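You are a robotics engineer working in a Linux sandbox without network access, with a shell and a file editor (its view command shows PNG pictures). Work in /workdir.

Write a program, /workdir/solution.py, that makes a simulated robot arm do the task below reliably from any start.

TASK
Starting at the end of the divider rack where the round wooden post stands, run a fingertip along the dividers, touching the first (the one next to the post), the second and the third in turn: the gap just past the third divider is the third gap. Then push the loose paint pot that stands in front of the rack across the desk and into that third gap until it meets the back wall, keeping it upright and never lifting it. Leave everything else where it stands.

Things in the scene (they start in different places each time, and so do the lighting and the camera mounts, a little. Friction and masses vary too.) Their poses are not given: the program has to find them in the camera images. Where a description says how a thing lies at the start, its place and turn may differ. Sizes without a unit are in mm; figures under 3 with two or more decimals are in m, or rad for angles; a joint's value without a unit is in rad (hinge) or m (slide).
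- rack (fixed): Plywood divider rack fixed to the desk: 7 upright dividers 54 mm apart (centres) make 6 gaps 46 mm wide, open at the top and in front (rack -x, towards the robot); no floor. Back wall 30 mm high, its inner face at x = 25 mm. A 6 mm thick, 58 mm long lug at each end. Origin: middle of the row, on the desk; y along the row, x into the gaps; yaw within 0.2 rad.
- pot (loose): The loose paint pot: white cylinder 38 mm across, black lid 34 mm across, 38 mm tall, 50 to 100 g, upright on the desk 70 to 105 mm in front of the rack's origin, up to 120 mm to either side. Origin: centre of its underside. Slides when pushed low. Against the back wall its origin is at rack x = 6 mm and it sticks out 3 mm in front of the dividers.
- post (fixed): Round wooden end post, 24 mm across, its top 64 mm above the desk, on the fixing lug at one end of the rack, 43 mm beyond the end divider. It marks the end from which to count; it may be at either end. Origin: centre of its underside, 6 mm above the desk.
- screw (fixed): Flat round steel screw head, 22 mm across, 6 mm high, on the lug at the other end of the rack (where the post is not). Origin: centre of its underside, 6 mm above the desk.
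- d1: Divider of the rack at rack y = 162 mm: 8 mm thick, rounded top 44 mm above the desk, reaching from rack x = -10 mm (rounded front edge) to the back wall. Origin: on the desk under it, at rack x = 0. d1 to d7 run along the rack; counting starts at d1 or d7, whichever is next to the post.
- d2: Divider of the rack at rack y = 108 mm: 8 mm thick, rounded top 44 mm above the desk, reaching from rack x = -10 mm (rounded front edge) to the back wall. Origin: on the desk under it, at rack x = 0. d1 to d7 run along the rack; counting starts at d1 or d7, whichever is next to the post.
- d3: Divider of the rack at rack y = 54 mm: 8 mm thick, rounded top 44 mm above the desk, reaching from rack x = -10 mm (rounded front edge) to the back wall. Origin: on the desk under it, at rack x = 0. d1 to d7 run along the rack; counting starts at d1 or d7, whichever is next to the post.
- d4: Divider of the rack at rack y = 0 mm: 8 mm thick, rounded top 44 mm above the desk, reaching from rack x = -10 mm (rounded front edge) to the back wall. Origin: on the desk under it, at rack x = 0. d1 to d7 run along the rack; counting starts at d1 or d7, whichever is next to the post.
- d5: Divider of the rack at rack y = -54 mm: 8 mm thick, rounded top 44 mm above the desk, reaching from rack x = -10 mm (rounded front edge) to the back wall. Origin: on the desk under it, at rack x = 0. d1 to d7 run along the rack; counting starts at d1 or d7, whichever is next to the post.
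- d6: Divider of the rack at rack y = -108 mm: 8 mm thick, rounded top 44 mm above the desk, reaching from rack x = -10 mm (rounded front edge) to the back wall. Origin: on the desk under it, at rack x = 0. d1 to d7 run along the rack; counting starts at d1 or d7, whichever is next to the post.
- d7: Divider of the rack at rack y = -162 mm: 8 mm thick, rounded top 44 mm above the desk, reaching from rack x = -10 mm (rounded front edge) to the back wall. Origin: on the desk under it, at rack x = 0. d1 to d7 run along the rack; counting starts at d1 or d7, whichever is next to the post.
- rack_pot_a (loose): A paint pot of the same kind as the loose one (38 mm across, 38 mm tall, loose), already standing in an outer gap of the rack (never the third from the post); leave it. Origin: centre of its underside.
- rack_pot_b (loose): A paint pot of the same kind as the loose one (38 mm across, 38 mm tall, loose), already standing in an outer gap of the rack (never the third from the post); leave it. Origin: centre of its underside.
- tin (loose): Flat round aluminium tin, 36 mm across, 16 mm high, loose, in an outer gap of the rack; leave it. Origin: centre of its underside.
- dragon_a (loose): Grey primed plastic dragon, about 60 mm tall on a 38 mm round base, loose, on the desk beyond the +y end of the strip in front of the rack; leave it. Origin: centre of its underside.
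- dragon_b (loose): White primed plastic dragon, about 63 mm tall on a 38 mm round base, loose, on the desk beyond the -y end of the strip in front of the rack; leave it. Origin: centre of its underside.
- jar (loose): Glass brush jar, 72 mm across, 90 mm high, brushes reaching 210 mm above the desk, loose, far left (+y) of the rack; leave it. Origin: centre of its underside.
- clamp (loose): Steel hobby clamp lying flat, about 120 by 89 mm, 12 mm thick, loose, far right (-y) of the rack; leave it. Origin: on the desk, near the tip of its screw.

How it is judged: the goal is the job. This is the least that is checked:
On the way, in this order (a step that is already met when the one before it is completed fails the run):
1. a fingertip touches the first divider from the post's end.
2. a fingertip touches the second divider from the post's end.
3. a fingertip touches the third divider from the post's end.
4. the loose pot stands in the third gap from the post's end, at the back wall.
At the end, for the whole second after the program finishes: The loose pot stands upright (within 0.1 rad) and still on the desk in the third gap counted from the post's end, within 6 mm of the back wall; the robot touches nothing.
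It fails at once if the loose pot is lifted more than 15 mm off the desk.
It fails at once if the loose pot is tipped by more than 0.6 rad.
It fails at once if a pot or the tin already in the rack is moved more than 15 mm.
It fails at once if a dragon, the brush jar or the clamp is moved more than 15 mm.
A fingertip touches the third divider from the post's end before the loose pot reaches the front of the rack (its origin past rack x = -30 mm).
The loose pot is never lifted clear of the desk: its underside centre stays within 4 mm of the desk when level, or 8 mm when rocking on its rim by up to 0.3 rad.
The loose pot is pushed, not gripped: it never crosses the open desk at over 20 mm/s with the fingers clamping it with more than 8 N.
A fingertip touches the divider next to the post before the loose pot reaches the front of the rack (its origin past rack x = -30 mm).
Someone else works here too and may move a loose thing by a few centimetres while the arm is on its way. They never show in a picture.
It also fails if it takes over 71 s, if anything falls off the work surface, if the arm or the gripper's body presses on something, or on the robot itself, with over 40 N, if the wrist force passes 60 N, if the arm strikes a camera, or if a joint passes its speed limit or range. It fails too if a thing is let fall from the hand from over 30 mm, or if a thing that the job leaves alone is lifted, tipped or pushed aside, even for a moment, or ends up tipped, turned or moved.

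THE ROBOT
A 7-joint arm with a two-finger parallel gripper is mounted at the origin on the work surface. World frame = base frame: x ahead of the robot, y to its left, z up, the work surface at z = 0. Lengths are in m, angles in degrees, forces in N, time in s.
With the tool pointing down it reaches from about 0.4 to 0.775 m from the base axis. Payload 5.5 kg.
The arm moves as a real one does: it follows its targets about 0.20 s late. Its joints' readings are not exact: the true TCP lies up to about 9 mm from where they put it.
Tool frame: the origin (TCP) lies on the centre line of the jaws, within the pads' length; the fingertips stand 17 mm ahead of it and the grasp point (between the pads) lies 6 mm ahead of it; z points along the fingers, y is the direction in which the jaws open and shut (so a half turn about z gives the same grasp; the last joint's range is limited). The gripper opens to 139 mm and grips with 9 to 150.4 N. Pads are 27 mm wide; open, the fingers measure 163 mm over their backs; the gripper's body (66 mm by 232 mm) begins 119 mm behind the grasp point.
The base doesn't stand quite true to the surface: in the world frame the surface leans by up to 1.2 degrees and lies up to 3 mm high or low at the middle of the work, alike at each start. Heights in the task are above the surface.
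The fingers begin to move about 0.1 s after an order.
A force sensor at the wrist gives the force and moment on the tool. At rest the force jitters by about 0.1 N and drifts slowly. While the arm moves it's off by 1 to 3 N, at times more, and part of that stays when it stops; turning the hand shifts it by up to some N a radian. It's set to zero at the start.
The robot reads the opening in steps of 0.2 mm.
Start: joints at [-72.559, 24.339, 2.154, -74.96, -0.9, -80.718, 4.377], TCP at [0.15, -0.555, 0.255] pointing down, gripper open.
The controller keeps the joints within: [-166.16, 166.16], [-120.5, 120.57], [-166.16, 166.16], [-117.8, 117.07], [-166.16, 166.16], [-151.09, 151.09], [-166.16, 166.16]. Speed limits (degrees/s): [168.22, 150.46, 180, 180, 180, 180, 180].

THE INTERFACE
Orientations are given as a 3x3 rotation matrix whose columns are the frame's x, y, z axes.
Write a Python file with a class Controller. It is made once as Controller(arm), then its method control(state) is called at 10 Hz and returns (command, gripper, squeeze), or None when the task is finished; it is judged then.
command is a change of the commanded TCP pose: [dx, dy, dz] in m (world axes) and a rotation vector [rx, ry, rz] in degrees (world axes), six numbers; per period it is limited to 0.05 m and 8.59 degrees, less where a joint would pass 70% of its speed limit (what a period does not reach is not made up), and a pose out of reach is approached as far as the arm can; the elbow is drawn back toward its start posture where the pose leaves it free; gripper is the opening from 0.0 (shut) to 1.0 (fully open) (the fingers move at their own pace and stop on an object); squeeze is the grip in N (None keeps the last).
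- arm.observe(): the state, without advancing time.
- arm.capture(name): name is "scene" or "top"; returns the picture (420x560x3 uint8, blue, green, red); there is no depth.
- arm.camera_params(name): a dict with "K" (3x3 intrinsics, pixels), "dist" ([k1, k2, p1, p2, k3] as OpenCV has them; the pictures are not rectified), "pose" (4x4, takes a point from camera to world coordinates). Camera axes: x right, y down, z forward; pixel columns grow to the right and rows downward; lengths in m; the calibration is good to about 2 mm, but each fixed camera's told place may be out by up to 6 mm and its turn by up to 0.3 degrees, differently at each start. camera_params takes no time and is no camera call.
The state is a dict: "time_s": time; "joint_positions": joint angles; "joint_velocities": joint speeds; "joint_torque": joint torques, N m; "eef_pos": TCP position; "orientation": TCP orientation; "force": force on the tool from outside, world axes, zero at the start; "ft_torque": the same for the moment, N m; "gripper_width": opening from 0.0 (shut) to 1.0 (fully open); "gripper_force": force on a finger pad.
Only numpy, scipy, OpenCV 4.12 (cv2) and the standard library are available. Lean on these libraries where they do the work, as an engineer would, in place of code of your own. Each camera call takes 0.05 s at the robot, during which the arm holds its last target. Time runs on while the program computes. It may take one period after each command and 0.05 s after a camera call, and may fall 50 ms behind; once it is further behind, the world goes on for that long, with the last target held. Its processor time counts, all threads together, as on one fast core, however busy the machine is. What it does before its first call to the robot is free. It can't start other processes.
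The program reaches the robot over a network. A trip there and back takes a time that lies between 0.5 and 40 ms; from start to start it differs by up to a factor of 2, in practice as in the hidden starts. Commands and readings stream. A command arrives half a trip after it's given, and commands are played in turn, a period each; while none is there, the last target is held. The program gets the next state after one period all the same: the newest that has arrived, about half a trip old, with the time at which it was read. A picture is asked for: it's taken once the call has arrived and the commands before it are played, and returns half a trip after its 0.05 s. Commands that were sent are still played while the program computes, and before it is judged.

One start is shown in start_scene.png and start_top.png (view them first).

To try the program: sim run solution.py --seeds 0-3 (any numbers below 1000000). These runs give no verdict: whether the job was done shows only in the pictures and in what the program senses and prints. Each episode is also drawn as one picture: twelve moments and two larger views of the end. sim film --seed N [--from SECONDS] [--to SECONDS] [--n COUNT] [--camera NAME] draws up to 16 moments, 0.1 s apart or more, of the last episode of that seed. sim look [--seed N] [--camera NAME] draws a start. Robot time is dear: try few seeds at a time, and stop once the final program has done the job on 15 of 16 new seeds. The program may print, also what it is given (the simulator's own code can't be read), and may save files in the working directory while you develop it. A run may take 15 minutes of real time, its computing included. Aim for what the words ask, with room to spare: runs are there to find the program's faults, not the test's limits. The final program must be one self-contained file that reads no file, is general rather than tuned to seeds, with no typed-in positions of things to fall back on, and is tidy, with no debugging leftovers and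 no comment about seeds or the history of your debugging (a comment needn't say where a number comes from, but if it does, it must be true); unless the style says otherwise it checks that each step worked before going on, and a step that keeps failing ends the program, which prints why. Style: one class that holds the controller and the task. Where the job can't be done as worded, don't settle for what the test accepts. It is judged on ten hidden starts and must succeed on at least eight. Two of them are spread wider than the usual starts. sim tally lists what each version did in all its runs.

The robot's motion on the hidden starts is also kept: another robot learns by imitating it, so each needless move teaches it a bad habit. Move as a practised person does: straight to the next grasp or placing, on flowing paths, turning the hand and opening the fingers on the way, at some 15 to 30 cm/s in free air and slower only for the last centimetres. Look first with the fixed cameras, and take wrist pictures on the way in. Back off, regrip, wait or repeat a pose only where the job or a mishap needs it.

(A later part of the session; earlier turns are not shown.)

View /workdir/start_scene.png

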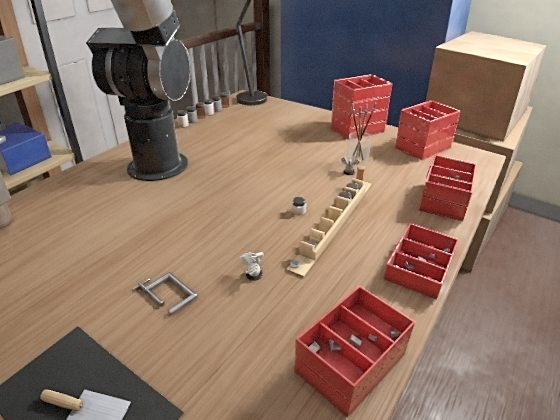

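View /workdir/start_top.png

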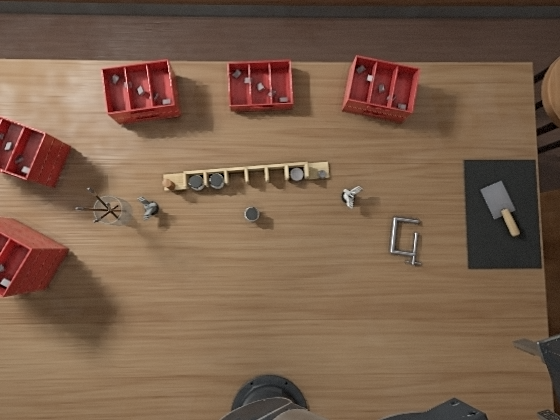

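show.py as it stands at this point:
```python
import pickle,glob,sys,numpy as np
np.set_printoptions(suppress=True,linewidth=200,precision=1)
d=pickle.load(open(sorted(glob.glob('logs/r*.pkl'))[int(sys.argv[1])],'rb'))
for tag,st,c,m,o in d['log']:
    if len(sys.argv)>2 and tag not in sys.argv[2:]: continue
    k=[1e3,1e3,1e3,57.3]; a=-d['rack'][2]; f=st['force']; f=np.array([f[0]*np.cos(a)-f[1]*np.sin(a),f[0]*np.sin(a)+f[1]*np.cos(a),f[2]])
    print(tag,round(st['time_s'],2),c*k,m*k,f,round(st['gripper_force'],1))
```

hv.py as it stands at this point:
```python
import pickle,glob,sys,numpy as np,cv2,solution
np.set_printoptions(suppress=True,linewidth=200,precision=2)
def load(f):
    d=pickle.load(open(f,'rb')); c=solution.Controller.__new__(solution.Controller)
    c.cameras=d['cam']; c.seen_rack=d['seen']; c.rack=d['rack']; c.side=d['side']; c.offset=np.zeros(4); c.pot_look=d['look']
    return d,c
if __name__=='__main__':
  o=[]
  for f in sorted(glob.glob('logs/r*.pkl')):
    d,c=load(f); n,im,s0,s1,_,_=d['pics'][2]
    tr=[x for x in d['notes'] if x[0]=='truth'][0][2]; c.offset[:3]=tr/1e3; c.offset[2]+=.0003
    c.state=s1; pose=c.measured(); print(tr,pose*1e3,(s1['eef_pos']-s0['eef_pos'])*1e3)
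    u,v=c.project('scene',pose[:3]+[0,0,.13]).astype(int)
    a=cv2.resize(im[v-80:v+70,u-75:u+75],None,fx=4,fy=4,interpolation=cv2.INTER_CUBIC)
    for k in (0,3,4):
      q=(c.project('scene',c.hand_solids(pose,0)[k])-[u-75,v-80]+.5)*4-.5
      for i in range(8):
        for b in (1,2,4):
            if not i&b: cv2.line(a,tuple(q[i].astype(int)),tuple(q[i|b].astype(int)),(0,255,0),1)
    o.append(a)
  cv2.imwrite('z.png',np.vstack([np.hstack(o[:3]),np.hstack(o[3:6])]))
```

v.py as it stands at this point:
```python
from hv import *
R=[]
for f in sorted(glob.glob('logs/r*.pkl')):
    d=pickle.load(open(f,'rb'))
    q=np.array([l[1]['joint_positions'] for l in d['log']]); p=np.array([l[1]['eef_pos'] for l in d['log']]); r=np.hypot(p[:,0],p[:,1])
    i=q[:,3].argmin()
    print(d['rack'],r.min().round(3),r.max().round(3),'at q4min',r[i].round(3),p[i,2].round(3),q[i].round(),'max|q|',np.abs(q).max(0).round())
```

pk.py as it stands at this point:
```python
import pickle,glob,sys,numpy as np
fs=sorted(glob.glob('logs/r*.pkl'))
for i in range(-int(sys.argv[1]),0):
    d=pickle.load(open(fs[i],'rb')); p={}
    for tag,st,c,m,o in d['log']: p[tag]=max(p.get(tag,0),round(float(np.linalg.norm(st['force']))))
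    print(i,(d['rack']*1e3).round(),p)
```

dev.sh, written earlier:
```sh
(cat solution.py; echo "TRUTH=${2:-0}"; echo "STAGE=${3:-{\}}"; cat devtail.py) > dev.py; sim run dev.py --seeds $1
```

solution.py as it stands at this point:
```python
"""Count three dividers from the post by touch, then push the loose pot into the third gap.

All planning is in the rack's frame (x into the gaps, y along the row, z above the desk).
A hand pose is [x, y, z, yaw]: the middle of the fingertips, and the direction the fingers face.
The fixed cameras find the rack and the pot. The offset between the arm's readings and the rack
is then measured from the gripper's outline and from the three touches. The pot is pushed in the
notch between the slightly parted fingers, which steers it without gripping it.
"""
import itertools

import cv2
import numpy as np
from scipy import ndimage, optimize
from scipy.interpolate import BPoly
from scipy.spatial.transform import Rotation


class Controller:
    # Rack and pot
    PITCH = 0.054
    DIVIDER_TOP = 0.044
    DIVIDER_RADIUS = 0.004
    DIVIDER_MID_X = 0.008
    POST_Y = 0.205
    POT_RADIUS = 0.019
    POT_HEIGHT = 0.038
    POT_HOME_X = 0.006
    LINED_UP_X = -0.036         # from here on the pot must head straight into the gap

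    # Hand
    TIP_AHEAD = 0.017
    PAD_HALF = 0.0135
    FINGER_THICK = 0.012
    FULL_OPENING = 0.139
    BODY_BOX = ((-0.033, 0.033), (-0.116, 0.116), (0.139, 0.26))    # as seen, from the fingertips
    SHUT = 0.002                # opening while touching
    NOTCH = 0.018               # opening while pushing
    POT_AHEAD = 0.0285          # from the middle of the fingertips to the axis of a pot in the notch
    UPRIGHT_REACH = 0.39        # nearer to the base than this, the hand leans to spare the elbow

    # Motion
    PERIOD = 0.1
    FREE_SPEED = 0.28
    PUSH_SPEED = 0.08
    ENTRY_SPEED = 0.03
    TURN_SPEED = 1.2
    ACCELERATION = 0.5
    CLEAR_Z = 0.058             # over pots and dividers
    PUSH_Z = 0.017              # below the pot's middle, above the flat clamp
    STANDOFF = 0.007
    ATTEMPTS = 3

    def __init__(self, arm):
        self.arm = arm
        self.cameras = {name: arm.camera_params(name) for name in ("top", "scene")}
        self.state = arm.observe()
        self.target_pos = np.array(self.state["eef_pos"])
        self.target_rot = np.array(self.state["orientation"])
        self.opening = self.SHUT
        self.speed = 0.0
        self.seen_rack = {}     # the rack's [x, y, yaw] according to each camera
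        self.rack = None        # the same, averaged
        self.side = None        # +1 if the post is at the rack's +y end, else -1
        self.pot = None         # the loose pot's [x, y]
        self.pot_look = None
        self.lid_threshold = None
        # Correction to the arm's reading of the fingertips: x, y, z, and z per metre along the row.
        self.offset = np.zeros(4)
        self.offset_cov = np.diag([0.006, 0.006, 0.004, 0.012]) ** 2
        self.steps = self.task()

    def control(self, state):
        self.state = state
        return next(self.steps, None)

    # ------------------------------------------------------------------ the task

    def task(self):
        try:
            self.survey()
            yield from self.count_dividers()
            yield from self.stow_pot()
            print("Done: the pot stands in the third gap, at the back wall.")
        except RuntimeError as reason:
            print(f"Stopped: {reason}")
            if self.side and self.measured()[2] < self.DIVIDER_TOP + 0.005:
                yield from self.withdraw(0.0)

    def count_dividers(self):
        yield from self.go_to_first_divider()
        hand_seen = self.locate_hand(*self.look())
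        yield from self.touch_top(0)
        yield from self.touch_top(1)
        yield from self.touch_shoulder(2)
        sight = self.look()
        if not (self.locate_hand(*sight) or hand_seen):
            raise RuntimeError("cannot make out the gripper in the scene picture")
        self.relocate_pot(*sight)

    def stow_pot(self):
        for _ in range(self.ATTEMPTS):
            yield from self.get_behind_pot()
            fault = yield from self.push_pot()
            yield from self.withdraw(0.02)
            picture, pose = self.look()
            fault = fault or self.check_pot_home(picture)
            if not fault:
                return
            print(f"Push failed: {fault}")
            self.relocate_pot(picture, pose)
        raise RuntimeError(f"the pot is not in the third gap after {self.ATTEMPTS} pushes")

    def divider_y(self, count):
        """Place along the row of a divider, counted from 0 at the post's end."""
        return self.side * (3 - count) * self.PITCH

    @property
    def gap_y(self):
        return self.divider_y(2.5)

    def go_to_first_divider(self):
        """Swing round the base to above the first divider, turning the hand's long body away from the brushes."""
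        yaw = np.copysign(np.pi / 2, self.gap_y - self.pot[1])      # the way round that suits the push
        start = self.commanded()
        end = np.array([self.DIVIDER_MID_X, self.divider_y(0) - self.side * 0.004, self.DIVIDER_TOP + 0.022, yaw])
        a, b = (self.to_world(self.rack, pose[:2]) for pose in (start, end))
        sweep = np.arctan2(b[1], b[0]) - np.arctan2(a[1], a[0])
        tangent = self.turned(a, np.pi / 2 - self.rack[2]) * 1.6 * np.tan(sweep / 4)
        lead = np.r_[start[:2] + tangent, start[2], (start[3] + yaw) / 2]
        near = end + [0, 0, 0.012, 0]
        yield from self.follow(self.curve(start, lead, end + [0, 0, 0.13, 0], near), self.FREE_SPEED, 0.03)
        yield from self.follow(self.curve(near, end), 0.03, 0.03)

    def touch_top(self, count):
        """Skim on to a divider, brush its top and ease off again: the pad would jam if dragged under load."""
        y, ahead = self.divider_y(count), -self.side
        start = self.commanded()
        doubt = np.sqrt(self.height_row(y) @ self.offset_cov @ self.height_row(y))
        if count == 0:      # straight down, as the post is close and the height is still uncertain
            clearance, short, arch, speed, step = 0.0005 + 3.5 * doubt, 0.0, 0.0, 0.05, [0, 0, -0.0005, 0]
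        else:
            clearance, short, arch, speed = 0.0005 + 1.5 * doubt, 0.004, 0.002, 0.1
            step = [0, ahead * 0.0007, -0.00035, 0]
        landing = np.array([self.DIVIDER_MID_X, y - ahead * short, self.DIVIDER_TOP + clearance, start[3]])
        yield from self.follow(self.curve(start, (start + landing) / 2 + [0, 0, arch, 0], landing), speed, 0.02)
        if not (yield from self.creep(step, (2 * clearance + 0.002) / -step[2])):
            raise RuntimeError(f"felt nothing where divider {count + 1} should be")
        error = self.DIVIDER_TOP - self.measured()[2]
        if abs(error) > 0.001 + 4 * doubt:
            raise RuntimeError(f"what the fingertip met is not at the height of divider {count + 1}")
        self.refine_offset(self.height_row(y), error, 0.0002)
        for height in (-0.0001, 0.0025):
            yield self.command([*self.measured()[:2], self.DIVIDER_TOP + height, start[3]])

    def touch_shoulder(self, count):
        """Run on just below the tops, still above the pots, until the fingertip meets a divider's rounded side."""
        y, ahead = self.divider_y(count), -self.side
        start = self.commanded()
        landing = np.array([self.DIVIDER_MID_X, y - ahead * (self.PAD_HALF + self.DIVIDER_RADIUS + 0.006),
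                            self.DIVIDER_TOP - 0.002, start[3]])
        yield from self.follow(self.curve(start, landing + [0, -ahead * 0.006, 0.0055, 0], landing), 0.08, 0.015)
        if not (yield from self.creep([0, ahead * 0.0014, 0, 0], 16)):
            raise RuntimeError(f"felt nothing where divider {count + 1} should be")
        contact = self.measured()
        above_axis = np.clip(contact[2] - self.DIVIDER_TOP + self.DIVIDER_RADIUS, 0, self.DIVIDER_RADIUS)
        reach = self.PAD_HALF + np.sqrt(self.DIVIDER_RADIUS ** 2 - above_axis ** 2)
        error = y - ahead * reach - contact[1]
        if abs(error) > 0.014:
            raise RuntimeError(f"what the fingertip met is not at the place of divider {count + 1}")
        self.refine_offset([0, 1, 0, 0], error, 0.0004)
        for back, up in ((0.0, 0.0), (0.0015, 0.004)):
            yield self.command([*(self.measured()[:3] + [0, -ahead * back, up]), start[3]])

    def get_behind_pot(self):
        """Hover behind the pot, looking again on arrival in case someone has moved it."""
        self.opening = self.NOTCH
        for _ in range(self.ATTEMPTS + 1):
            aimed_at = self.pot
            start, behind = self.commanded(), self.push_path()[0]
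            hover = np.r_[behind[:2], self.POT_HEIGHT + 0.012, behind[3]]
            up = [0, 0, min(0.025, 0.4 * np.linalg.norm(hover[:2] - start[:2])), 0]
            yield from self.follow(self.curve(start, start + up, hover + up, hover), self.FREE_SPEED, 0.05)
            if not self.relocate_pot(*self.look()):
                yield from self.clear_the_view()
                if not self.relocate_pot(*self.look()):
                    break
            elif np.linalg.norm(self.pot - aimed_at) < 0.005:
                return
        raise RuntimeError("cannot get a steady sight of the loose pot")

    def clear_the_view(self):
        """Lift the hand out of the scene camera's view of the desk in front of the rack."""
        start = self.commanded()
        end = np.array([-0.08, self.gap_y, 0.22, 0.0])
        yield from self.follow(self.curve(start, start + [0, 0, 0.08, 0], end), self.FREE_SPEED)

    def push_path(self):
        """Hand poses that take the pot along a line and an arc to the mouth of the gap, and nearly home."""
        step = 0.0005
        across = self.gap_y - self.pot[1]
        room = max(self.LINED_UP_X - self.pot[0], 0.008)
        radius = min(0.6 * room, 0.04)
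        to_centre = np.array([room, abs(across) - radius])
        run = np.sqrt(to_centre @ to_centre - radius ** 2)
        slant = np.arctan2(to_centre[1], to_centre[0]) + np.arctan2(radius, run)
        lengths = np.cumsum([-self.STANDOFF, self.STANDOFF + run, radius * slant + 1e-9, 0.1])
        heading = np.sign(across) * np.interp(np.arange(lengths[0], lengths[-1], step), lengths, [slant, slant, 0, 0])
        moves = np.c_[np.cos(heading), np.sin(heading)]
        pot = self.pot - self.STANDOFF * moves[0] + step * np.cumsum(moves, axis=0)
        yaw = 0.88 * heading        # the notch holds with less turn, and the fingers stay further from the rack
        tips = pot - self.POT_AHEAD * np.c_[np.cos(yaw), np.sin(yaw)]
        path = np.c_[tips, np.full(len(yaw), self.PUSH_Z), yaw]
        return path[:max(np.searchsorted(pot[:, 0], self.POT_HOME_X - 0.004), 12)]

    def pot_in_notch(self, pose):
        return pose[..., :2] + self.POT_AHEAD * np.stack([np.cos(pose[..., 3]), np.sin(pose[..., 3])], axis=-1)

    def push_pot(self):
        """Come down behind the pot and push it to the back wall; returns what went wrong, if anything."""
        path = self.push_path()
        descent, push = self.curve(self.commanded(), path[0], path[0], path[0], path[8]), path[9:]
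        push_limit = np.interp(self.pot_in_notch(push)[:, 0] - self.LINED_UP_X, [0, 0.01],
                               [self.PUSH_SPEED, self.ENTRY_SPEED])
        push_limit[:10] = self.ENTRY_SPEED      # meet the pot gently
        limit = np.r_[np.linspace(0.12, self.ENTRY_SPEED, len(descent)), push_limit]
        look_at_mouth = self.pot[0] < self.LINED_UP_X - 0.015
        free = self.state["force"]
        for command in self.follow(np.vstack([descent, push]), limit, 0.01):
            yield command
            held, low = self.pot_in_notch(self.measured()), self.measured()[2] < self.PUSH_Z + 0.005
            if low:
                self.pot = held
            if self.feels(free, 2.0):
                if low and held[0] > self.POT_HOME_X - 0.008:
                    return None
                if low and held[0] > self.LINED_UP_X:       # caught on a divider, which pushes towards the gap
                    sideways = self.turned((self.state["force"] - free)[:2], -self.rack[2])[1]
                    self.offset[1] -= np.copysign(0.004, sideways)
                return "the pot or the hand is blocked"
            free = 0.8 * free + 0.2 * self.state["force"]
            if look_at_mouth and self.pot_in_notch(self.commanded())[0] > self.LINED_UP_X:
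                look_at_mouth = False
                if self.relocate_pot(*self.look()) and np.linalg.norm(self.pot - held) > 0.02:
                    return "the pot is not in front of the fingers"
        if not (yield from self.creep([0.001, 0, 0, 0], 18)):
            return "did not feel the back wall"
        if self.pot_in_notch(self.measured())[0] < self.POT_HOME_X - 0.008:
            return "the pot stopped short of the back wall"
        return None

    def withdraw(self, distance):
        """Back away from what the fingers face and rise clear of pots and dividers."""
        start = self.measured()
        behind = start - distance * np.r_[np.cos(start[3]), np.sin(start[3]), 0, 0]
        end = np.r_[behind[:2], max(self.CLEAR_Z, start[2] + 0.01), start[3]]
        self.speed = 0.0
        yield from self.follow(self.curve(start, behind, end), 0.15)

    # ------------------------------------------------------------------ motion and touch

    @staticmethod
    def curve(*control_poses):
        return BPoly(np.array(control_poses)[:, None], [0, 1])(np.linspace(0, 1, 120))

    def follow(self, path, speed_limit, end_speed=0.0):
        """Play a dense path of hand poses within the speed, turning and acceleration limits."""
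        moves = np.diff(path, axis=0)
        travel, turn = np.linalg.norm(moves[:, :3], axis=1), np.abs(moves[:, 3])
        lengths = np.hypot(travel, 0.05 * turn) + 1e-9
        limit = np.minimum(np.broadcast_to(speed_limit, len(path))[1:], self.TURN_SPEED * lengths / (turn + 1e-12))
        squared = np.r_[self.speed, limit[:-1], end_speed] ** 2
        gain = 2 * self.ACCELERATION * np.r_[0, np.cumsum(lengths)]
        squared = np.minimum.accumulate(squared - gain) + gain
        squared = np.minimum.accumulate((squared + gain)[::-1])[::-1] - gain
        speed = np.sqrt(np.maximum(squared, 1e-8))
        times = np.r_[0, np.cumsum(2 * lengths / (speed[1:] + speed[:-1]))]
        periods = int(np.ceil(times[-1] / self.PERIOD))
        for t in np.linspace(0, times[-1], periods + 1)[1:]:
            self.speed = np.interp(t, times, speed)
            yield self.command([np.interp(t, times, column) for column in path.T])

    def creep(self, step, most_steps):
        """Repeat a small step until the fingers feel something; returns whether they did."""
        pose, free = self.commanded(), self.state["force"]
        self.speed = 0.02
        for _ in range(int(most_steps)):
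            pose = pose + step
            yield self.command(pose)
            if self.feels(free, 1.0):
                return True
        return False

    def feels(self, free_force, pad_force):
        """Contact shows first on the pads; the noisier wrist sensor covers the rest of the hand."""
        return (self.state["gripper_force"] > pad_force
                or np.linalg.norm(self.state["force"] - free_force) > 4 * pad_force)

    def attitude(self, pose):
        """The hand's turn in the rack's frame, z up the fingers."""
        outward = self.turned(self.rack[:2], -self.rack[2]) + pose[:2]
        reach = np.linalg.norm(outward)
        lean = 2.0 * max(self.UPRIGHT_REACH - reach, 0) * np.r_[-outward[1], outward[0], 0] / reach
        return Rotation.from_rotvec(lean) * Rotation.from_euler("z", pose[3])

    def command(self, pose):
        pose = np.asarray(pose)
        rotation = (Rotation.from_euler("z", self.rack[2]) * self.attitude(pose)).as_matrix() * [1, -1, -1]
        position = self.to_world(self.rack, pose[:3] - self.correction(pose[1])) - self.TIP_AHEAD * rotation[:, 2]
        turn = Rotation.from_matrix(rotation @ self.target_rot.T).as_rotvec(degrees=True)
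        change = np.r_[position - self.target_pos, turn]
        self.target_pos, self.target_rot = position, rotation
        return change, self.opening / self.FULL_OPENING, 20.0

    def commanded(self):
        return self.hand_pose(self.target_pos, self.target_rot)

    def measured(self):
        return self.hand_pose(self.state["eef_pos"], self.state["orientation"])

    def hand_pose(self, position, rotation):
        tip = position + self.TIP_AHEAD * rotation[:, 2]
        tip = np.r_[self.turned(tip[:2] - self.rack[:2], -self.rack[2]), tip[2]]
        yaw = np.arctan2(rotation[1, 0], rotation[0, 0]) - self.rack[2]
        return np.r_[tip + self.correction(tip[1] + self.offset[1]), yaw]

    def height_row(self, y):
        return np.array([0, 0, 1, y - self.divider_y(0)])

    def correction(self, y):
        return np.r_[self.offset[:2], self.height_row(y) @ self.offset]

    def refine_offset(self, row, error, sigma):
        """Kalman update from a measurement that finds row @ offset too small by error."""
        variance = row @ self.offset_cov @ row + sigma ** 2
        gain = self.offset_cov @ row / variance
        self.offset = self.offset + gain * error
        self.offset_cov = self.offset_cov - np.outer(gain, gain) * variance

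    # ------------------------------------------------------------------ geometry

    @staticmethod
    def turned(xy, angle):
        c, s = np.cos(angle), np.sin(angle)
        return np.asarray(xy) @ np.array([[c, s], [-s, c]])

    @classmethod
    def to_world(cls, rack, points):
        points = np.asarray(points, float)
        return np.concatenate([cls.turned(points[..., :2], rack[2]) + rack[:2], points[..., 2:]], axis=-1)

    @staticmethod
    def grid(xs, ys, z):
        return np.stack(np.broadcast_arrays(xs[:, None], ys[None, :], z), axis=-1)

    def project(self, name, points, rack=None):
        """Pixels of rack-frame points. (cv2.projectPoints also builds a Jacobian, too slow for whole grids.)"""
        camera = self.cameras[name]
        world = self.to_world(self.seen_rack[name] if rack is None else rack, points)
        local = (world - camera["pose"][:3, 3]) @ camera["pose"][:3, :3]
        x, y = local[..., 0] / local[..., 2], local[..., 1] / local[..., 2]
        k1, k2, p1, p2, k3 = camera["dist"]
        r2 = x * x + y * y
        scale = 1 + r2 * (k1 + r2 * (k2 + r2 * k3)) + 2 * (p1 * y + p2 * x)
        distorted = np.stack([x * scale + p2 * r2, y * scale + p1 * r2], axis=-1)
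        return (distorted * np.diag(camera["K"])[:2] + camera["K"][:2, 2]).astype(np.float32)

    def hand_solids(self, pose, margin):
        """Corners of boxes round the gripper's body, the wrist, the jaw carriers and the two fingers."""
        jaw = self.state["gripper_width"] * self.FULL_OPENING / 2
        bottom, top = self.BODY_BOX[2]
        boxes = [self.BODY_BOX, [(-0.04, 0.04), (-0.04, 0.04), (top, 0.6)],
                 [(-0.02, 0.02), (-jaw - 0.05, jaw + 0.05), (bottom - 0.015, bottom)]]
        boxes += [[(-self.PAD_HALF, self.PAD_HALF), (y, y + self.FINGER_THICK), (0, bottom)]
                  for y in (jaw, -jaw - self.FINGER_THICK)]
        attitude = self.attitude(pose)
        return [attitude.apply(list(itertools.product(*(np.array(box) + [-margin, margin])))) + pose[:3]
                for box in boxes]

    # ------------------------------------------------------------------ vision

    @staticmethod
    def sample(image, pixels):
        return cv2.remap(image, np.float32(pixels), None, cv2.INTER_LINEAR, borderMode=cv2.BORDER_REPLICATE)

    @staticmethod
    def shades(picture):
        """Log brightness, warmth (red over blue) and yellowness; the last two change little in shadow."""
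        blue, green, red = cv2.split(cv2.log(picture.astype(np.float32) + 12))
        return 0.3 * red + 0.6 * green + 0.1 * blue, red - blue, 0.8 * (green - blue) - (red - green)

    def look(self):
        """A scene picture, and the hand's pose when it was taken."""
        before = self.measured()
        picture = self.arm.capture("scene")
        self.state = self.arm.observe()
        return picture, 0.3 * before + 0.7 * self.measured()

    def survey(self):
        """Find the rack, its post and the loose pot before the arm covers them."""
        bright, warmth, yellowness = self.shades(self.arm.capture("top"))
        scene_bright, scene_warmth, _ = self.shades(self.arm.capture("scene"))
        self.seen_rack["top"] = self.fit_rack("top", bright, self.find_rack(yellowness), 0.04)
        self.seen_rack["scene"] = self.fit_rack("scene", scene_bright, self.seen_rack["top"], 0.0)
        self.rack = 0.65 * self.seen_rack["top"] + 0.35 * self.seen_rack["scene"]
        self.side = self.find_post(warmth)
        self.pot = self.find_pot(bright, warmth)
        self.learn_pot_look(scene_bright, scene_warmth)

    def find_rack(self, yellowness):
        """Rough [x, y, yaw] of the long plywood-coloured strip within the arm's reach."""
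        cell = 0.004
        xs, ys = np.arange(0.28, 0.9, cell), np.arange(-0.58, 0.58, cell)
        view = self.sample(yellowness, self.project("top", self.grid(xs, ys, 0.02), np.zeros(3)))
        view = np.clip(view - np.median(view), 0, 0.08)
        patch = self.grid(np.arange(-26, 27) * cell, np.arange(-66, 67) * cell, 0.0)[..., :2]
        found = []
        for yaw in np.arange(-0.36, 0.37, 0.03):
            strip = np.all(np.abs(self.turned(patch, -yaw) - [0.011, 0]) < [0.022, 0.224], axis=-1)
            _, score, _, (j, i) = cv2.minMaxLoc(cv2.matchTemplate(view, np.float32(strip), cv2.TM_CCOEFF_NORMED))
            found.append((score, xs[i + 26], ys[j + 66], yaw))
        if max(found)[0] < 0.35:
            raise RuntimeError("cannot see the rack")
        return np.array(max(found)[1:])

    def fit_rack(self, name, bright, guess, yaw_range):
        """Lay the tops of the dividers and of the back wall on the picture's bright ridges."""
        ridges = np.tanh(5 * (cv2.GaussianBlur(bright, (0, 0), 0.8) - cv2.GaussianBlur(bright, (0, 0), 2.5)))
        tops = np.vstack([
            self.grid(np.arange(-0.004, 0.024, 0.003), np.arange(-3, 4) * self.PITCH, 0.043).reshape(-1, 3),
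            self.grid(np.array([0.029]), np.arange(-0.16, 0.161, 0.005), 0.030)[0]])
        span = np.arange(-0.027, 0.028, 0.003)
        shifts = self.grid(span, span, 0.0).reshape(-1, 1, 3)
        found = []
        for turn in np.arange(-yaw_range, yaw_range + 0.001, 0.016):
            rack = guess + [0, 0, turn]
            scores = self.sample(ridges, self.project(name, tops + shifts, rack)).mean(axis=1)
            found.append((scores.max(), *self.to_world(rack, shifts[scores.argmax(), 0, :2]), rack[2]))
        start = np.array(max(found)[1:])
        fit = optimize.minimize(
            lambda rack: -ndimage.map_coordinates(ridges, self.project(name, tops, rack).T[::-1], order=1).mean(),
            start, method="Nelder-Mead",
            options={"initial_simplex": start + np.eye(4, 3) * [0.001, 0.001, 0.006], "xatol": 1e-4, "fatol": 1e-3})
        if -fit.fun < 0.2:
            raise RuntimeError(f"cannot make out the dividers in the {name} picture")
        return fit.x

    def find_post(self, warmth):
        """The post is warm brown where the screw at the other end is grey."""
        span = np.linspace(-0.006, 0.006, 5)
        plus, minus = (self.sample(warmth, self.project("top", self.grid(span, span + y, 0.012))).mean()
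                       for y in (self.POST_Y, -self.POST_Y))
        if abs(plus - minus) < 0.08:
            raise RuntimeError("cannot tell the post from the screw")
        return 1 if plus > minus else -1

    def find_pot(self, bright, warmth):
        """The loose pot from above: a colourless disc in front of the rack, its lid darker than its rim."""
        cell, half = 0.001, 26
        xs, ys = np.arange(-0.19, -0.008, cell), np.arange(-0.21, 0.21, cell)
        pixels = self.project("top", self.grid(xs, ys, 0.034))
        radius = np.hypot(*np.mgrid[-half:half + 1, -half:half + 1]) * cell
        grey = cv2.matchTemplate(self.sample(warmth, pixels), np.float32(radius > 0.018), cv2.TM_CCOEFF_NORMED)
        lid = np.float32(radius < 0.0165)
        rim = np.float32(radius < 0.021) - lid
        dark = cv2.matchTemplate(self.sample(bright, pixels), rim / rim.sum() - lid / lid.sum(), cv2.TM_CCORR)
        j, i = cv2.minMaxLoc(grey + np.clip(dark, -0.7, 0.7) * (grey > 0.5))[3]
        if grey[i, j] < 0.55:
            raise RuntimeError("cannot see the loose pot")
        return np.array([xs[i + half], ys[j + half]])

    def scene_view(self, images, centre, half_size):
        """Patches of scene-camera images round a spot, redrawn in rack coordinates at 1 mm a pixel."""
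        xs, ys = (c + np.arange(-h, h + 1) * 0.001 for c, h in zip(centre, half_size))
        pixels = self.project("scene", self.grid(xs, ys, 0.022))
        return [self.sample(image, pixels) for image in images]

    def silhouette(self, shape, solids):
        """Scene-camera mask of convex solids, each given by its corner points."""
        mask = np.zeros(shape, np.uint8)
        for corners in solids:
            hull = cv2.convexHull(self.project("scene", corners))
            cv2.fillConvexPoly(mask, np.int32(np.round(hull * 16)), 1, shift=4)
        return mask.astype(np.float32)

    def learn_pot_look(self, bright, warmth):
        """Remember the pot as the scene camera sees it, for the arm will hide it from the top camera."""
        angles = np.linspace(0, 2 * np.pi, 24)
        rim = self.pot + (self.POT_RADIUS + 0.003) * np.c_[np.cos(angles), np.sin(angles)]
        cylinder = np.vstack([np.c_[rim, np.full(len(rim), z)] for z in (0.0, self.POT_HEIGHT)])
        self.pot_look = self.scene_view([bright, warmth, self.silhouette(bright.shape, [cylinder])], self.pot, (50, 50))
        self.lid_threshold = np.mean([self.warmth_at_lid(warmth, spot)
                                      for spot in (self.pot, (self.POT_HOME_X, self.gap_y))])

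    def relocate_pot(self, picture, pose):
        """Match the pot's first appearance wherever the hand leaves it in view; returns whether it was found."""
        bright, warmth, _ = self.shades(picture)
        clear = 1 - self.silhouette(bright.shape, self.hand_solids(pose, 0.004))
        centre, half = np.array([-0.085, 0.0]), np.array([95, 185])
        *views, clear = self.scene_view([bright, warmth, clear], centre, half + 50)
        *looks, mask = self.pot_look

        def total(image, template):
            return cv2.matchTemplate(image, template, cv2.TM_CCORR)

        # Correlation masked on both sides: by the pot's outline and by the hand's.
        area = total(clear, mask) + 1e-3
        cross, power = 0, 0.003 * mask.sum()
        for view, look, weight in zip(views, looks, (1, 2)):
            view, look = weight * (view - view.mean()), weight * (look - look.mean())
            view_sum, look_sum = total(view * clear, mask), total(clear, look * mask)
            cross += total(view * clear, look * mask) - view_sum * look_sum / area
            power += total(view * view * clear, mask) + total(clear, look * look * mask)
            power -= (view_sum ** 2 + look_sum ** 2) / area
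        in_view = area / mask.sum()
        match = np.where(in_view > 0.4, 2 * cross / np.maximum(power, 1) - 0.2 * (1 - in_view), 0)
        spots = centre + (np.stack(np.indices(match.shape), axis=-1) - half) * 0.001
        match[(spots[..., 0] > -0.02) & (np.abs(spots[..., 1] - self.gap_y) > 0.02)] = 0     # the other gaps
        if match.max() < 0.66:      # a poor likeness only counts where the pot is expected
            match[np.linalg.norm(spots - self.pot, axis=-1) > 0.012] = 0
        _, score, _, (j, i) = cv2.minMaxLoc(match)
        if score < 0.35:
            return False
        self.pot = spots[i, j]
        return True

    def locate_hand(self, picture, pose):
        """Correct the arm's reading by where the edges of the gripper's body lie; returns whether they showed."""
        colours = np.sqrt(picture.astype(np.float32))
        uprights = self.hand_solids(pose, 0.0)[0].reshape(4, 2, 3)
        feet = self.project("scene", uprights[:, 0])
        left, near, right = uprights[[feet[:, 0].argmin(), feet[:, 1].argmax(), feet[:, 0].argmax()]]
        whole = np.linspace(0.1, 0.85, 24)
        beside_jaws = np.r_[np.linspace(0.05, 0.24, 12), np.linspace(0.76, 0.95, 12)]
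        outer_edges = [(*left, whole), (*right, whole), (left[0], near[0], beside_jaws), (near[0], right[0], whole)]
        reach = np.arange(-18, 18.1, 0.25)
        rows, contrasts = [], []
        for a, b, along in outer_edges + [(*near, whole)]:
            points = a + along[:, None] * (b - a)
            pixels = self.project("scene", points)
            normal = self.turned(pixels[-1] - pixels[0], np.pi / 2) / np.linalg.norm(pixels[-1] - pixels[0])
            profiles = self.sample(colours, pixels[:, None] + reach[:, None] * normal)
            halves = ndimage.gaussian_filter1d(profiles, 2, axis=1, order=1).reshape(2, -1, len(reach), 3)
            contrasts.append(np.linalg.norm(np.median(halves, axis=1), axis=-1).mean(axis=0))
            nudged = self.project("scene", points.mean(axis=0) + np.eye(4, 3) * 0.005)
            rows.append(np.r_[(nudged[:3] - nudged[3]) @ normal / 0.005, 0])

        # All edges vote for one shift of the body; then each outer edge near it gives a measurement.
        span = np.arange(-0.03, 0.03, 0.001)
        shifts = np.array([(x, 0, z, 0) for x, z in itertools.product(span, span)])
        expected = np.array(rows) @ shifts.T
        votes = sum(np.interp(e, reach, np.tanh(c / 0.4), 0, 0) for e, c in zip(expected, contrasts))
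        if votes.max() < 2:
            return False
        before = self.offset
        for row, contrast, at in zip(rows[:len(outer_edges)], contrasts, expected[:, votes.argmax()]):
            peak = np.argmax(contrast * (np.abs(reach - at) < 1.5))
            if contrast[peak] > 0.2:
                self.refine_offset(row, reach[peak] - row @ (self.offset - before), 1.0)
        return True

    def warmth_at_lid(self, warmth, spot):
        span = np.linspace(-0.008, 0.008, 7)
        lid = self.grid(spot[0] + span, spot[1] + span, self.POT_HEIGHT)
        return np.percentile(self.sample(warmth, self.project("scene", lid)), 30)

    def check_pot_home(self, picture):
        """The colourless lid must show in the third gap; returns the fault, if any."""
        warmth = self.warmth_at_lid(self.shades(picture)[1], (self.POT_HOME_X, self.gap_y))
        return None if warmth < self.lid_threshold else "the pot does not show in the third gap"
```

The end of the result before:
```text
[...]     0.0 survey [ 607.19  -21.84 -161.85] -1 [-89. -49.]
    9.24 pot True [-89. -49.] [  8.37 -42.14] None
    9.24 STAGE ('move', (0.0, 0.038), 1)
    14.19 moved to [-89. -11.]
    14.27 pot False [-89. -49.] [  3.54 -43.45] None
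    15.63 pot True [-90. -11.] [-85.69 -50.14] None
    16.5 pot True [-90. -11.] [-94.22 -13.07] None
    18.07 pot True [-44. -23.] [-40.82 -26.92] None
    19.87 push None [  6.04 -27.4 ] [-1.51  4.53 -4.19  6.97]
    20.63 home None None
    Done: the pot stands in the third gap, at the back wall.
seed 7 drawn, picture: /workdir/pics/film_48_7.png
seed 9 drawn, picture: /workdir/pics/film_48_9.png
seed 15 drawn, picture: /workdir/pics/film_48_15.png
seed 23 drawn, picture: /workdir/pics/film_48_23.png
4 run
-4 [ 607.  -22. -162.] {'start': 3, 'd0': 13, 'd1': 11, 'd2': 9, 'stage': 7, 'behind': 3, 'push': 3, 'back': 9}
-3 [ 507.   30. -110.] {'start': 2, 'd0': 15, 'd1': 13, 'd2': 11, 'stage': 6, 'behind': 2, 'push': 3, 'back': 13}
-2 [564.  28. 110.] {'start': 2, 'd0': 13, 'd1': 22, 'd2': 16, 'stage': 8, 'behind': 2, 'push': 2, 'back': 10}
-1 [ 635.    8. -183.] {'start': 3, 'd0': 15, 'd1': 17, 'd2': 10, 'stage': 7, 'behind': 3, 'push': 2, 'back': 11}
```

```bash
cd /workdir; python3 show.py -2 behind push | head -75; python3 - <<'E'
import pickle,glob
d=pickle.load(open(sorted(glob.glob('/workdir/logs/r*.pkl'))[-2],'rb'))
for n in d['notes'][6:]: print(n)
E
```

```text
behind 16.33 [  6.7  72.2  51.3 -89.9] [  2.2  74.4  58.6 -85.6] [ 0.7 -0.4 -0.3] 0.0
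behind 16.43 [  3.6  74.7  56.6 -89.2] [  4.   72.9  53.  -88.2] [-0.1  0.1 -1.2] 0.0
behind 16.53 [ -4.1  80.8  61.7 -87.4] [  5.3  72.6  51.4 -89.3] [ 0.4 -0.4 -0.6] 0.0
behind 16.63 [-15.9  90.1  65.6 -84.6] [  5.3  73.   52.7 -89.4] [ 0.5 -0.7 -1. ] 0.0
behind 16.73 [-31.5 102.4  67.9 -80.9] [  2.   75.2  56.6 -88.8] [ 0.6 -0.9 -0.6] 0.0
behind 16.83 [-49.8 116.9  68.  -76.5] [ -6.5  80.7  61.5 -87. ] [ 0.7 -1.2  0.2] 0.0
behind 16.93 [-65.6 129.4  65.9 -72.7] [-17.9  90.5  65.6 -84.2] [ 1.  -1.4 -1.5] 0.0
behind 17.03 [-77.5 138.9  61.9 -69.9] [-32.5 102.8  68.  -80.7] [ 0.  -0.3 -0.7] 0.0
behind 17.13 [-85.2 144.9  56.2 -68.1] [-48.5 116.4  68.7 -76.8] [0.8 0.1 0.4] 0.0
behind 17.23 [-87.4 146.7  50.  -67.6] [-63.  128.6  67.4 -73.3] [-1.2  0.7 -0.5] 0.0
behind 17.33 [-84.8 146.4  56.3 -68.2] [-79.7 142.3  60.6 -69.3] [-0.8  0.3 -0.8] 0.0
behind 17.5 [-74.7 145.6  61.2 -70.6] [-84.5 145.3  55.3 -68.2] [-0.8  0.2 -1.2] 0.0
behind 17.6 [-60.3 144.4  61.2 -74.1] [-85.4 145.6  54.1 -68. ] [-1.2 -0.7 -1.3] 0.0
behind 17.7 [-50.2 143.5  56.3 -76.5] [-81.6 146.3  57.4 -69. ] [-1.5 -0.7 -0.4] 0.0
behind 17.8 [-47.6 143.3  50.  -77.1] [-71.  146.3  61.2 -71.1] [-0.4  0.2  0.5] 0.0
push 17.9 [-47.6 143.3  42.7 -77.1] [-54.8 144.1  57.7 -74.9] [ 0.3 -0.   0.9] 0.0
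push 18.06 [-47.6 143.3  32.3 -77.1] [-51.8 142.1  52.1 -76.3] [ 0.2 -0.7 -1.2] 0.0
push 18.16 [-47.6 143.2  22.8 -77.1] [-49.5 141.9  47.9 -76.8] [-1.2 -0.1 -0. ] 0.0
push 18.26 [-47.5 141.4  17.  -77.1] [-47.  143.   42.4 -77. ] [ 0.1 -0.1  1.5] 0.0
push 18.36 [-47.4 138.1  17.  -77.1] [-47.1 143.2  33.6 -77.1] [-0.4  0.2  0.2] 0.0
behind 19.06 [-52.2 161.3  60.2 -77.1] [-51.4 161.6  52.8 -77.1] [ 0.3 -0.4  0.7] 0.0
behind 19.23 [-50.6 154.7  60.9 -77.1] [-51.5 162.   56.9 -77.1] [-0.5 -0.4  0.3] 0.0
behind 19.32 [-48.5 145.6  56.1 -77.1] [-52.4 161.9  58.2 -77.1] [-0.   0.5 -0.1] 0.0
behind 19.43 [-47.6 142.3  50.  -77.1] [-52.2 159.7  59.2 -77.1] [-0.5  1.1  0.2] 0.0
push 19.52 [-47.6 142.3  42.5 -77.1] [-48.4 149.1  58.2 -77.1] [-0.3  0.2  0.2] 0.0
push 19.69 [-47.6 142.3  31.8 -77.1] [-47.6 143.8  54.1 -77.2] [-0.1 -0.9 -0.1] 0.0
push 19.79 [-47.6 142.2  22.2 -77.1] [-47.4 142.   48.9 -77.2] [ 0.2 -0.   0.5] 0.0
push 19.89 [-47.5 140.   17.  -77.1] [-47.1 141.9  41.6 -77.1] [ 0.  -0.4  0.5] 0.0
push 19.99 [-47.4 136.7  17.  -77.1] [-47.6 142.1  32.2 -77. ] [-0.5  0.6 -0.1] 0.0
push 20.09 [-47.3 133.8  17.  -77.1] [-48.4 141.3  23.4 -77. ] [-0.2  0.3 -1.7] 0.0
push 20.19 [-47.1 129.   17.  -77.1] [-48.7 139.2  18.6 -77. ] [ 0.1  0.2 -1. ] 0.1
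push 20.29 [-46.8 121.1  17.  -77.1] [-48.  136.4  17.4 -77.1] [-0.   0.3 -0.1] 0.1
push 20.39 [-46.4 113.1  17.  -77.1] [-47.8 133.   16.8 -77.1] [0.1 1.2 0.2] 0.1
push 20.49 [-46.1 105.2  17.  -77.1] [-47.4 127.9  16.8 -77.1] [ 0.5  0.6 -0.4] 0.1
push 20.59 [-45.8  97.2  17.  -77.1] [-46.9 120.6  17.1 -77.1] [-0.   0.9 -0.5] 0.1
push 20.69 [-45.4  89.2  17.  -77.1] [-46.4 112.7  17.3 -77.1] [-0.  -0.2 -0.2] 0.1
push 20.79 [-45.1  81.2  17.  -77.1] [-46.  104.6  17.3 -77.1] [-0.3  0.4 -0.6] 0.1
push 20.89 [-44.7  73.3  17.  -77.1] [-45.7  96.8  17.3 -77.1] [-0.1  0.4 -0.3] 0.1
push 20.99 [-44.4  65.3  17.  -77.1] [-45.4  88.9  17.2 -77.1] [ 0.  -0.9 -0.5] 0.1
push 21.09 [-44.9  58.5  17.  -75.5] [-45.1  81.1  17.2 -77.1] [-0.2  0.1  0. ] 0.1
push 21.19 [-48.1  56.7  17.  -68.3] [-44.7  73.1  17.2 -77.1] [ 0.2 -0.1 -0.5] 0.1
push 21.29 [-51.   54.7  17.  -61.5] [-44.8  65.5  17.  -76.3] [ 0.  -0.2 -0.7] 0.1
push 21.39 [-53.6  52.3  17.  -54.6] [-46.4  59.8  16.5 -73.1] [-0.5 -0.8  0. ] 0.1
push 21.49 [-55.9  49.6  17.  -47.7] [-48.8  56.8  16.5 -67.8] [-0.7 -0.2 -0.1] 0.0
push 21.59 [-57.8  46.7  17.  -40.9] [-51.2  54.4  16.9 -61.5] [-0.4 -0.3 -0.4] 0.0
push 21.69 [-59.4  43.6  17.  -34. ] [-53.6  51.9  17.2 -54.8] [-0.5  0.2 -0.5] 0.0
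push 21.79 [-60.6  40.3  17.  -27.2] [-55.8  49.2  17.3 -48. ] [0.1 0.7 0.5] 0.0
push 21.89 [-61.3  36.9  17.  -20.3] [-57.7  46.3  17.2 -41.2] [0.6 0.5 0.7] 0.0
push 21.99 [-61.7  33.5  17.  -13.4] [-59.2  43.2  17.3 -34.3] [-0.8  0.7  0.9] 0.0
push 22.09 [-61.7  30.1  17.   -6.7] [-60.4  39.9  17.3 -27.5] [-0.6  0.7 -0.4] 0.0
push 22.19 [-61.1  26.9  17.   -0.3] [-61.2  36.5  17.3 -20.6] [-1.   0.6  0.3] 0.0
push 22.29 [-56.3  26.7  17.    0. ] [-61.5  33.1  17.3 -13.8] [-1.5  1.  -0.6] 0.0
push 22.39 [-53.1  26.7  17.    0. ] [-61.4  29.8  17.4  -7.3] [-1.5  0.8 -0.1] 0.1
push 22.49 [-50.1  26.7  17.    0. ] [-59.2  27.2  17.8  -3.2] [-0.7  0.4  0. ] 0.1
push 22.59 [-47.1  26.7  17.    0. ] [-55.7  26.3  18.4  -1.3] [-0.   1.6 -0.4] 0.1
push 22.69 [-44.1  26.7  17.    0. ] [-52.5  25.9  18.2  -0.4] [-0.5  0.2 -0.4] 0.1
push 22.79 [-41.1  26.7  17.    0. ] [-50.   25.9  17.5  -0.2] [-1.   0.4  0.1] 0.1
push 22.89 [-38.1  26.7  17.    0. ] [-47.3  26.3  17.   -0.1] [-0.8  0.9 -0.1] 0.1
push 22.99 [-35.1  26.7  17.    0. ] [-44.2  26.5  17.1  -0. ] [-0.4  1.  -0.3] 0.1
push 23.09 [-32.1  26.7  17.    0. ] [-41.2  26.5  17.2   0. ] [-0.9 -0.   0.2] 0.1
push 23.19 [-29.1  26.7  17.    0. ] [-38.2  26.6  17.2   0. ] [-1.2  0.5 -0.5] 0.1
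push 23.29 [-26.5  26.7  17.    0. ] [-35.2  26.5  17.2   0. ] [-0.4  0.7 -0.5] 0.1
push 23.39 [-25.5  26.7  17.    0. ] [-32.3  26.5  17.2   0. ] [-0.3  0.3 -0.6] 0.1
push 23.49 [-24.5  26.7  17.    0. ] [-29.4  26.5  17.2  -0. ] [-0.3  0.4  0.4] 0.1
push 23.59 [-23.5  26.7  17.    0. ] [-27.4  26.4  17.   -0. ] [-0.4  0.7  0.3] 0.1
push 23.69 [-22.5  26.7  17.    0. ] [-26.   26.4  17.1  -0. ] [-0.4  0.4 -0.2] 0.1
push 23.79 [-21.5  26.7  17.    0. ] [-24.8  26.5  17.2  -0. ] [-0.5  0.6 -0.3] 0.1
push 23.89 [-20.5  26.7  17.    0. ] [-23.7  26.5  17.3  -0. ] [-1.8  0.3 -0.2] 0.7
('pot', True, array([-75., 114.]), array([ 6.91415195, 42.20097809]), None)
('STAGE', ('move', (0.033, 0.0), 0))
('moved to', array([-42., 114.]))
('pot', True, array([-41., 109.]), array([-69.61849963, 115.66890113]), None)
('pot', True, array([-41., 109.]), array([-47.3424221 , 116.60855641]), None)
('push', 'the pot or the hand is blocked', array([-41.59402212, 114.69634013]), array([ 1.83466673, 10.94052708, -1.54959863,  5.00776819]))
('pot', True, array([-41., 108.]), array([-44.97421742, 133.84765779]), None)
('pot', True, array([-41., 108.]), array([-42.03360003, 121.2887963 ]), None)
('push', None, array([ 4.93537813, 26.38573541]), array([ 1.83466673, 10.94052708, -1.54959863,  5.00776819]))
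('home', None, None)
```

```bash
cd /workdir; python3 show.py -2 back | head -5; cat > v.py <<'E'
from hv import *
rows=[]
for f in sorted(glob.glob('logs/r*.pkl'))[-4:]:
    d,c=load(f); p0=d['notes'][0][3]/1e3; p1=[n for n in d['notes'] if n[0]=='moved to'][0][1]/1e3
    o=[c.scene_view([d['pics'][1][1]],p0,(60,60))[0]]+[c.scene_view([p[1]],p1,(60,60))[0] for p in d['pics'] if p[5]=='behind'][:2]
    u,v=c.project('scene',np.r_[p1,.02]); o.append(cv2.resize(cv2.getRectSubPix([p[1] for p in d['pics'] if p[5]=='behind'][1],(60,60),(float(u),float(v)))[::-1,::-1],(121,121),interpolation=cv2.INTER_CUBIC))
    rows.append(np.hstack([cv2.resize(x[::-1,::-1],None,fx=3,fy=3,interpolation=cv2.INTER_CUBIC) for x in o]))
cv2.imwrite('z.png',np.vstack(rows))
E
python3 v.py
```

View /workdir/z.png

```text
back 18.46 [-48.5 144.9  24.7 -77.1] [-47.9 142.5  24.5 -77.1] [-0.8  0.3  3.6] 2.5
back 18.56 [-50.  151.6  27.  -77.1] [-48.7 140.7  19.1 -77.2] [-0.2  0.  -0.9] 0.1
back 18.66 [-51.7 158.8  36.4 -77.1] [-48.6 140.4  19.2 -77.3] [ 0.9 -1.1 -0.8] 0.0
back 18.76 [-52.3 161.5  48.2 -77.1] [-49.6 143.9  22.8 -77.3] [-0.4 -1.2 -1. ] 0.0
back 18.86 [-52.4 162.   55.5 -77.1] [-50.6 150.8  28.8 -77.2] [-0.3  1.2 -0.5] 0.0
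```

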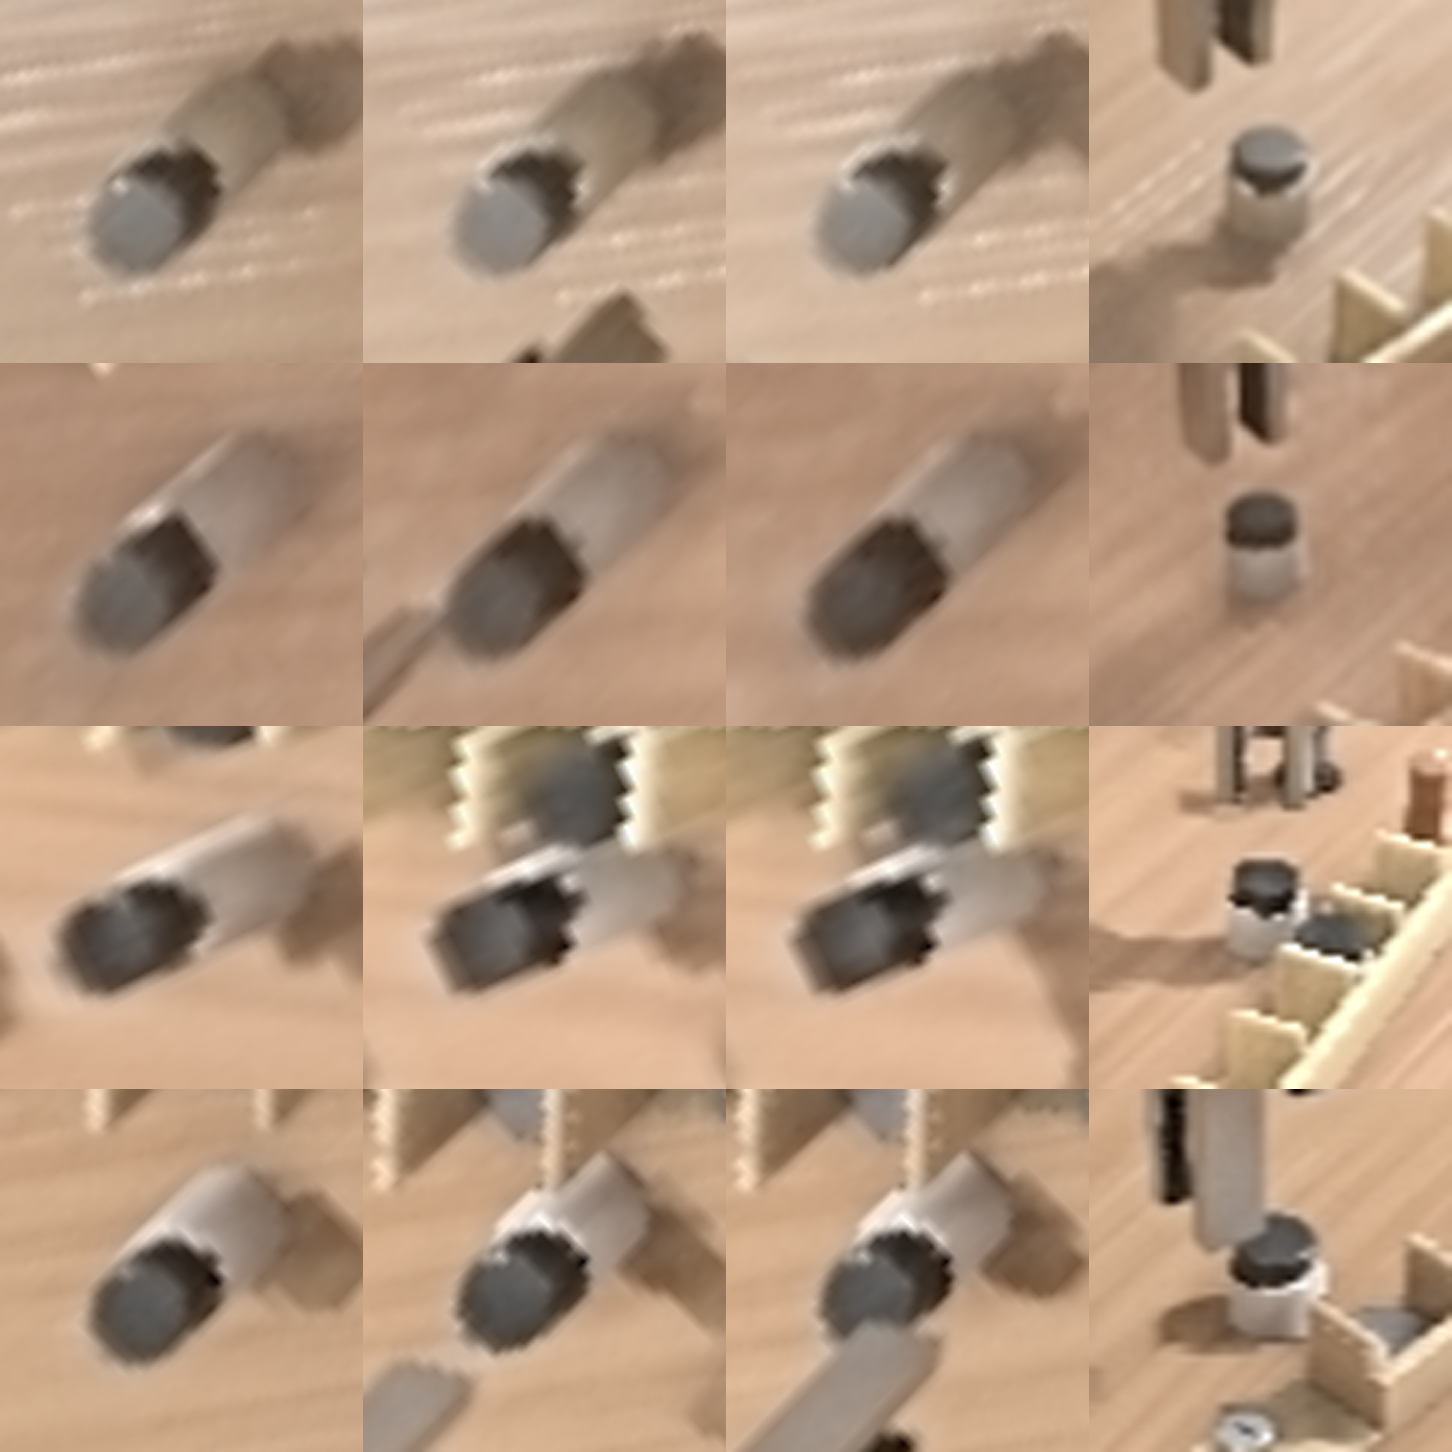

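```bash
cd /workdir; python3 - <<'E'
s=open('solution.py').read()
def rep(a,b):
    global s
    assert a in s,a
    s=s.replace(a,b)
rep("    STANDOFF = 0.007\n","    STANDOFF = 0.013            # room between the notch and the pot while the fingers come down\n")
rep("push_limit[:10] = self.ENTRY_SPEED      # meet the pot gently","push_limit[np.linalg.norm(push[:, :2] - path[0, :2], axis=1) < self.STANDOFF] = self.MEETING_SPEED")
rep("np.linspace(0.12, self.ENTRY_SPEED, len(descent))","np.linspace(0.12, self.MEETING_SPEED, len(descent))")
rep("    ENTRY_SPEED = 0.03\n","    MEETING_SPEED = 0.04\n    ENTRY_SPEED = 0.03\n")
open('solution.py','w').write(s)
E
sh dev.sh 9,13,21,22 0 "{575:('offset',(0,.008)),564:('move',(.033,0.),0),508:('offset',(0,-.006)),643:('miss',(0.02,0.045))}" | grep -v -e ' stroke ' -e ' hand True'; python3 pk.py 4
```

```text
seed 9: ran (24.52 s, 0.07 s of it while the program computed)
  peaks (forces smoothed over 0.04 s; joint_speed as a share of its limit): {'wrist_N': 21.29, 'joint_speed': 0.36}
  printed:
    0.0 survey [563.55  28.04 109.76] 1 [-75. 114.]
    10.13 pot True [-75. 114.] [ 6.91 42.2 ] None
    10.13 STAGE ('move', (0.033, 0.0), 0)
    16.33 moved to [-42. 114.]
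    17.4 pot True [-42. 109.] [-70.84 121.19] None
    17.96 pot True [-41. 109.] [-48.61 122.54] None
    22.46 push None [ 4.97 26.42] [ 1.83 10.94 -1.55  5.01]
    23.23 home None None
    Done: the pot stands in the third gap, at the back wall.
seed 13: ran (19.33 s, 0.14 s of it while the program computed)
  peaks (forces smoothed over 0.04 s; joint_speed as a share of its limit): {'wrist_N': 16.77, 'joint_speed': 0.37}
  printed:
    0.0 survey [574.96  59.1  -97.72] -1 [-89.  75.]
    9.35 pot False [-89.  75.] [  8.49 -99.43] None
    9.35 STAGE ('offset', (0, 0.008))
    10.77 pot True [-89.  75.] [-87.06  79.07] None
    13.53 pot True [-40. -36.] [-40.37 -27.84] None
    14.33 push the pot or the hand is blocked [-14.34 -30.48] [ 1.17 11.76 -3.67  6.03]
    Push failed: the pot or the hand is blocked
    15.09 pot True [-11. -27.] [-32.65 -30.76] None
    15.46 pot True [-11. -27.] [-28.24 -29.13] None
    17.26 push None [  6.12 -27.33] [ 1.17 11.76 -3.67  6.03]
    18.02 home None None
    Done: the pot stands in the third gap, at the back wall.
seed 21: ran (17.12 s, 0.07 s of it while the program computed)
  peaks (forces smoothed over 0.04 s; joint_speed as a share of its limit): {'wrist_N': 16.22, 'joint_speed': 0.35}
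  printed:
    0.0 survey [ 508.04   57.03 -166.84] 1 [-98.  84.]
    10.12 pot True [-98.  84.] [ 6.59 42.01] None
    10.12 STAGE ('offset', (0, -0.006))
    11.28 pot True [-99.  85.] [-97.36  89.9 ] None
    13.55 pot True [-36.  30.] [-39.13  25.7 ] None
    15.05 push None [ 3.44 26.32] [-3.6   7.54 -1.5   6.79]
    15.82 home None None
    Done: the pot stands in the third gap, at the back wall.
seed 22: stopped at 12.27 s: the force at the wrist passed 60 N (12.27 s, 0.07 s of it while the program computed)
  peaks (forces smoothed over 0.04 s; joint_speed as a share of its limit): {'wrist_N': 65.19, 'joint_speed': 0.16}
  printed:
    0.0 survey [642.83   4.99  59.79] 1 [-94. -68.]
    10.42 pot True [-94. -68.] [ 7.6  99.22] None
    10.42 STAGE ('miss', (0.02, 0.045))
    11.78 pot True [-94. -68.] [-92.48 -71.4 ] None
seed 9 drawn, picture: /workdir/pics/film_52_9.png
seed 13 drawn, picture: /workdir/pics/film_52_13.png
seed 21 drawn, picture: /workdir/pics/film_52_21.png
seed 22 drawn, picture: /workdir/pics/film_52_22.png
4 run
-4 [ 635.    8. -183.] {'start': 3, 'd0': 15, 'd1': 17, 'd2': 10, 'stage': 7, 'behind': 3, 'push': 2, 'back': 11}
-3 [ 508.   57. -167.] {'start': 3, 'd0': 13, 'd1': 17, 'd2': 13, 'behind': 8, 'push': 2, 'back': 6}
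-2 [575.  59. -98.] {'start': 3, 'd0': 18, 'd1': 14, 'd2': 10, 'behind': 7, 'push': 4, 'back': 11}
-1 [564.  28. 110.] {'start': 2, 'd0': 13, 'd1': 22, 'd2': 16, 'stage': 8, 'behind': 2, 'push': 2, 'back': 10}
```

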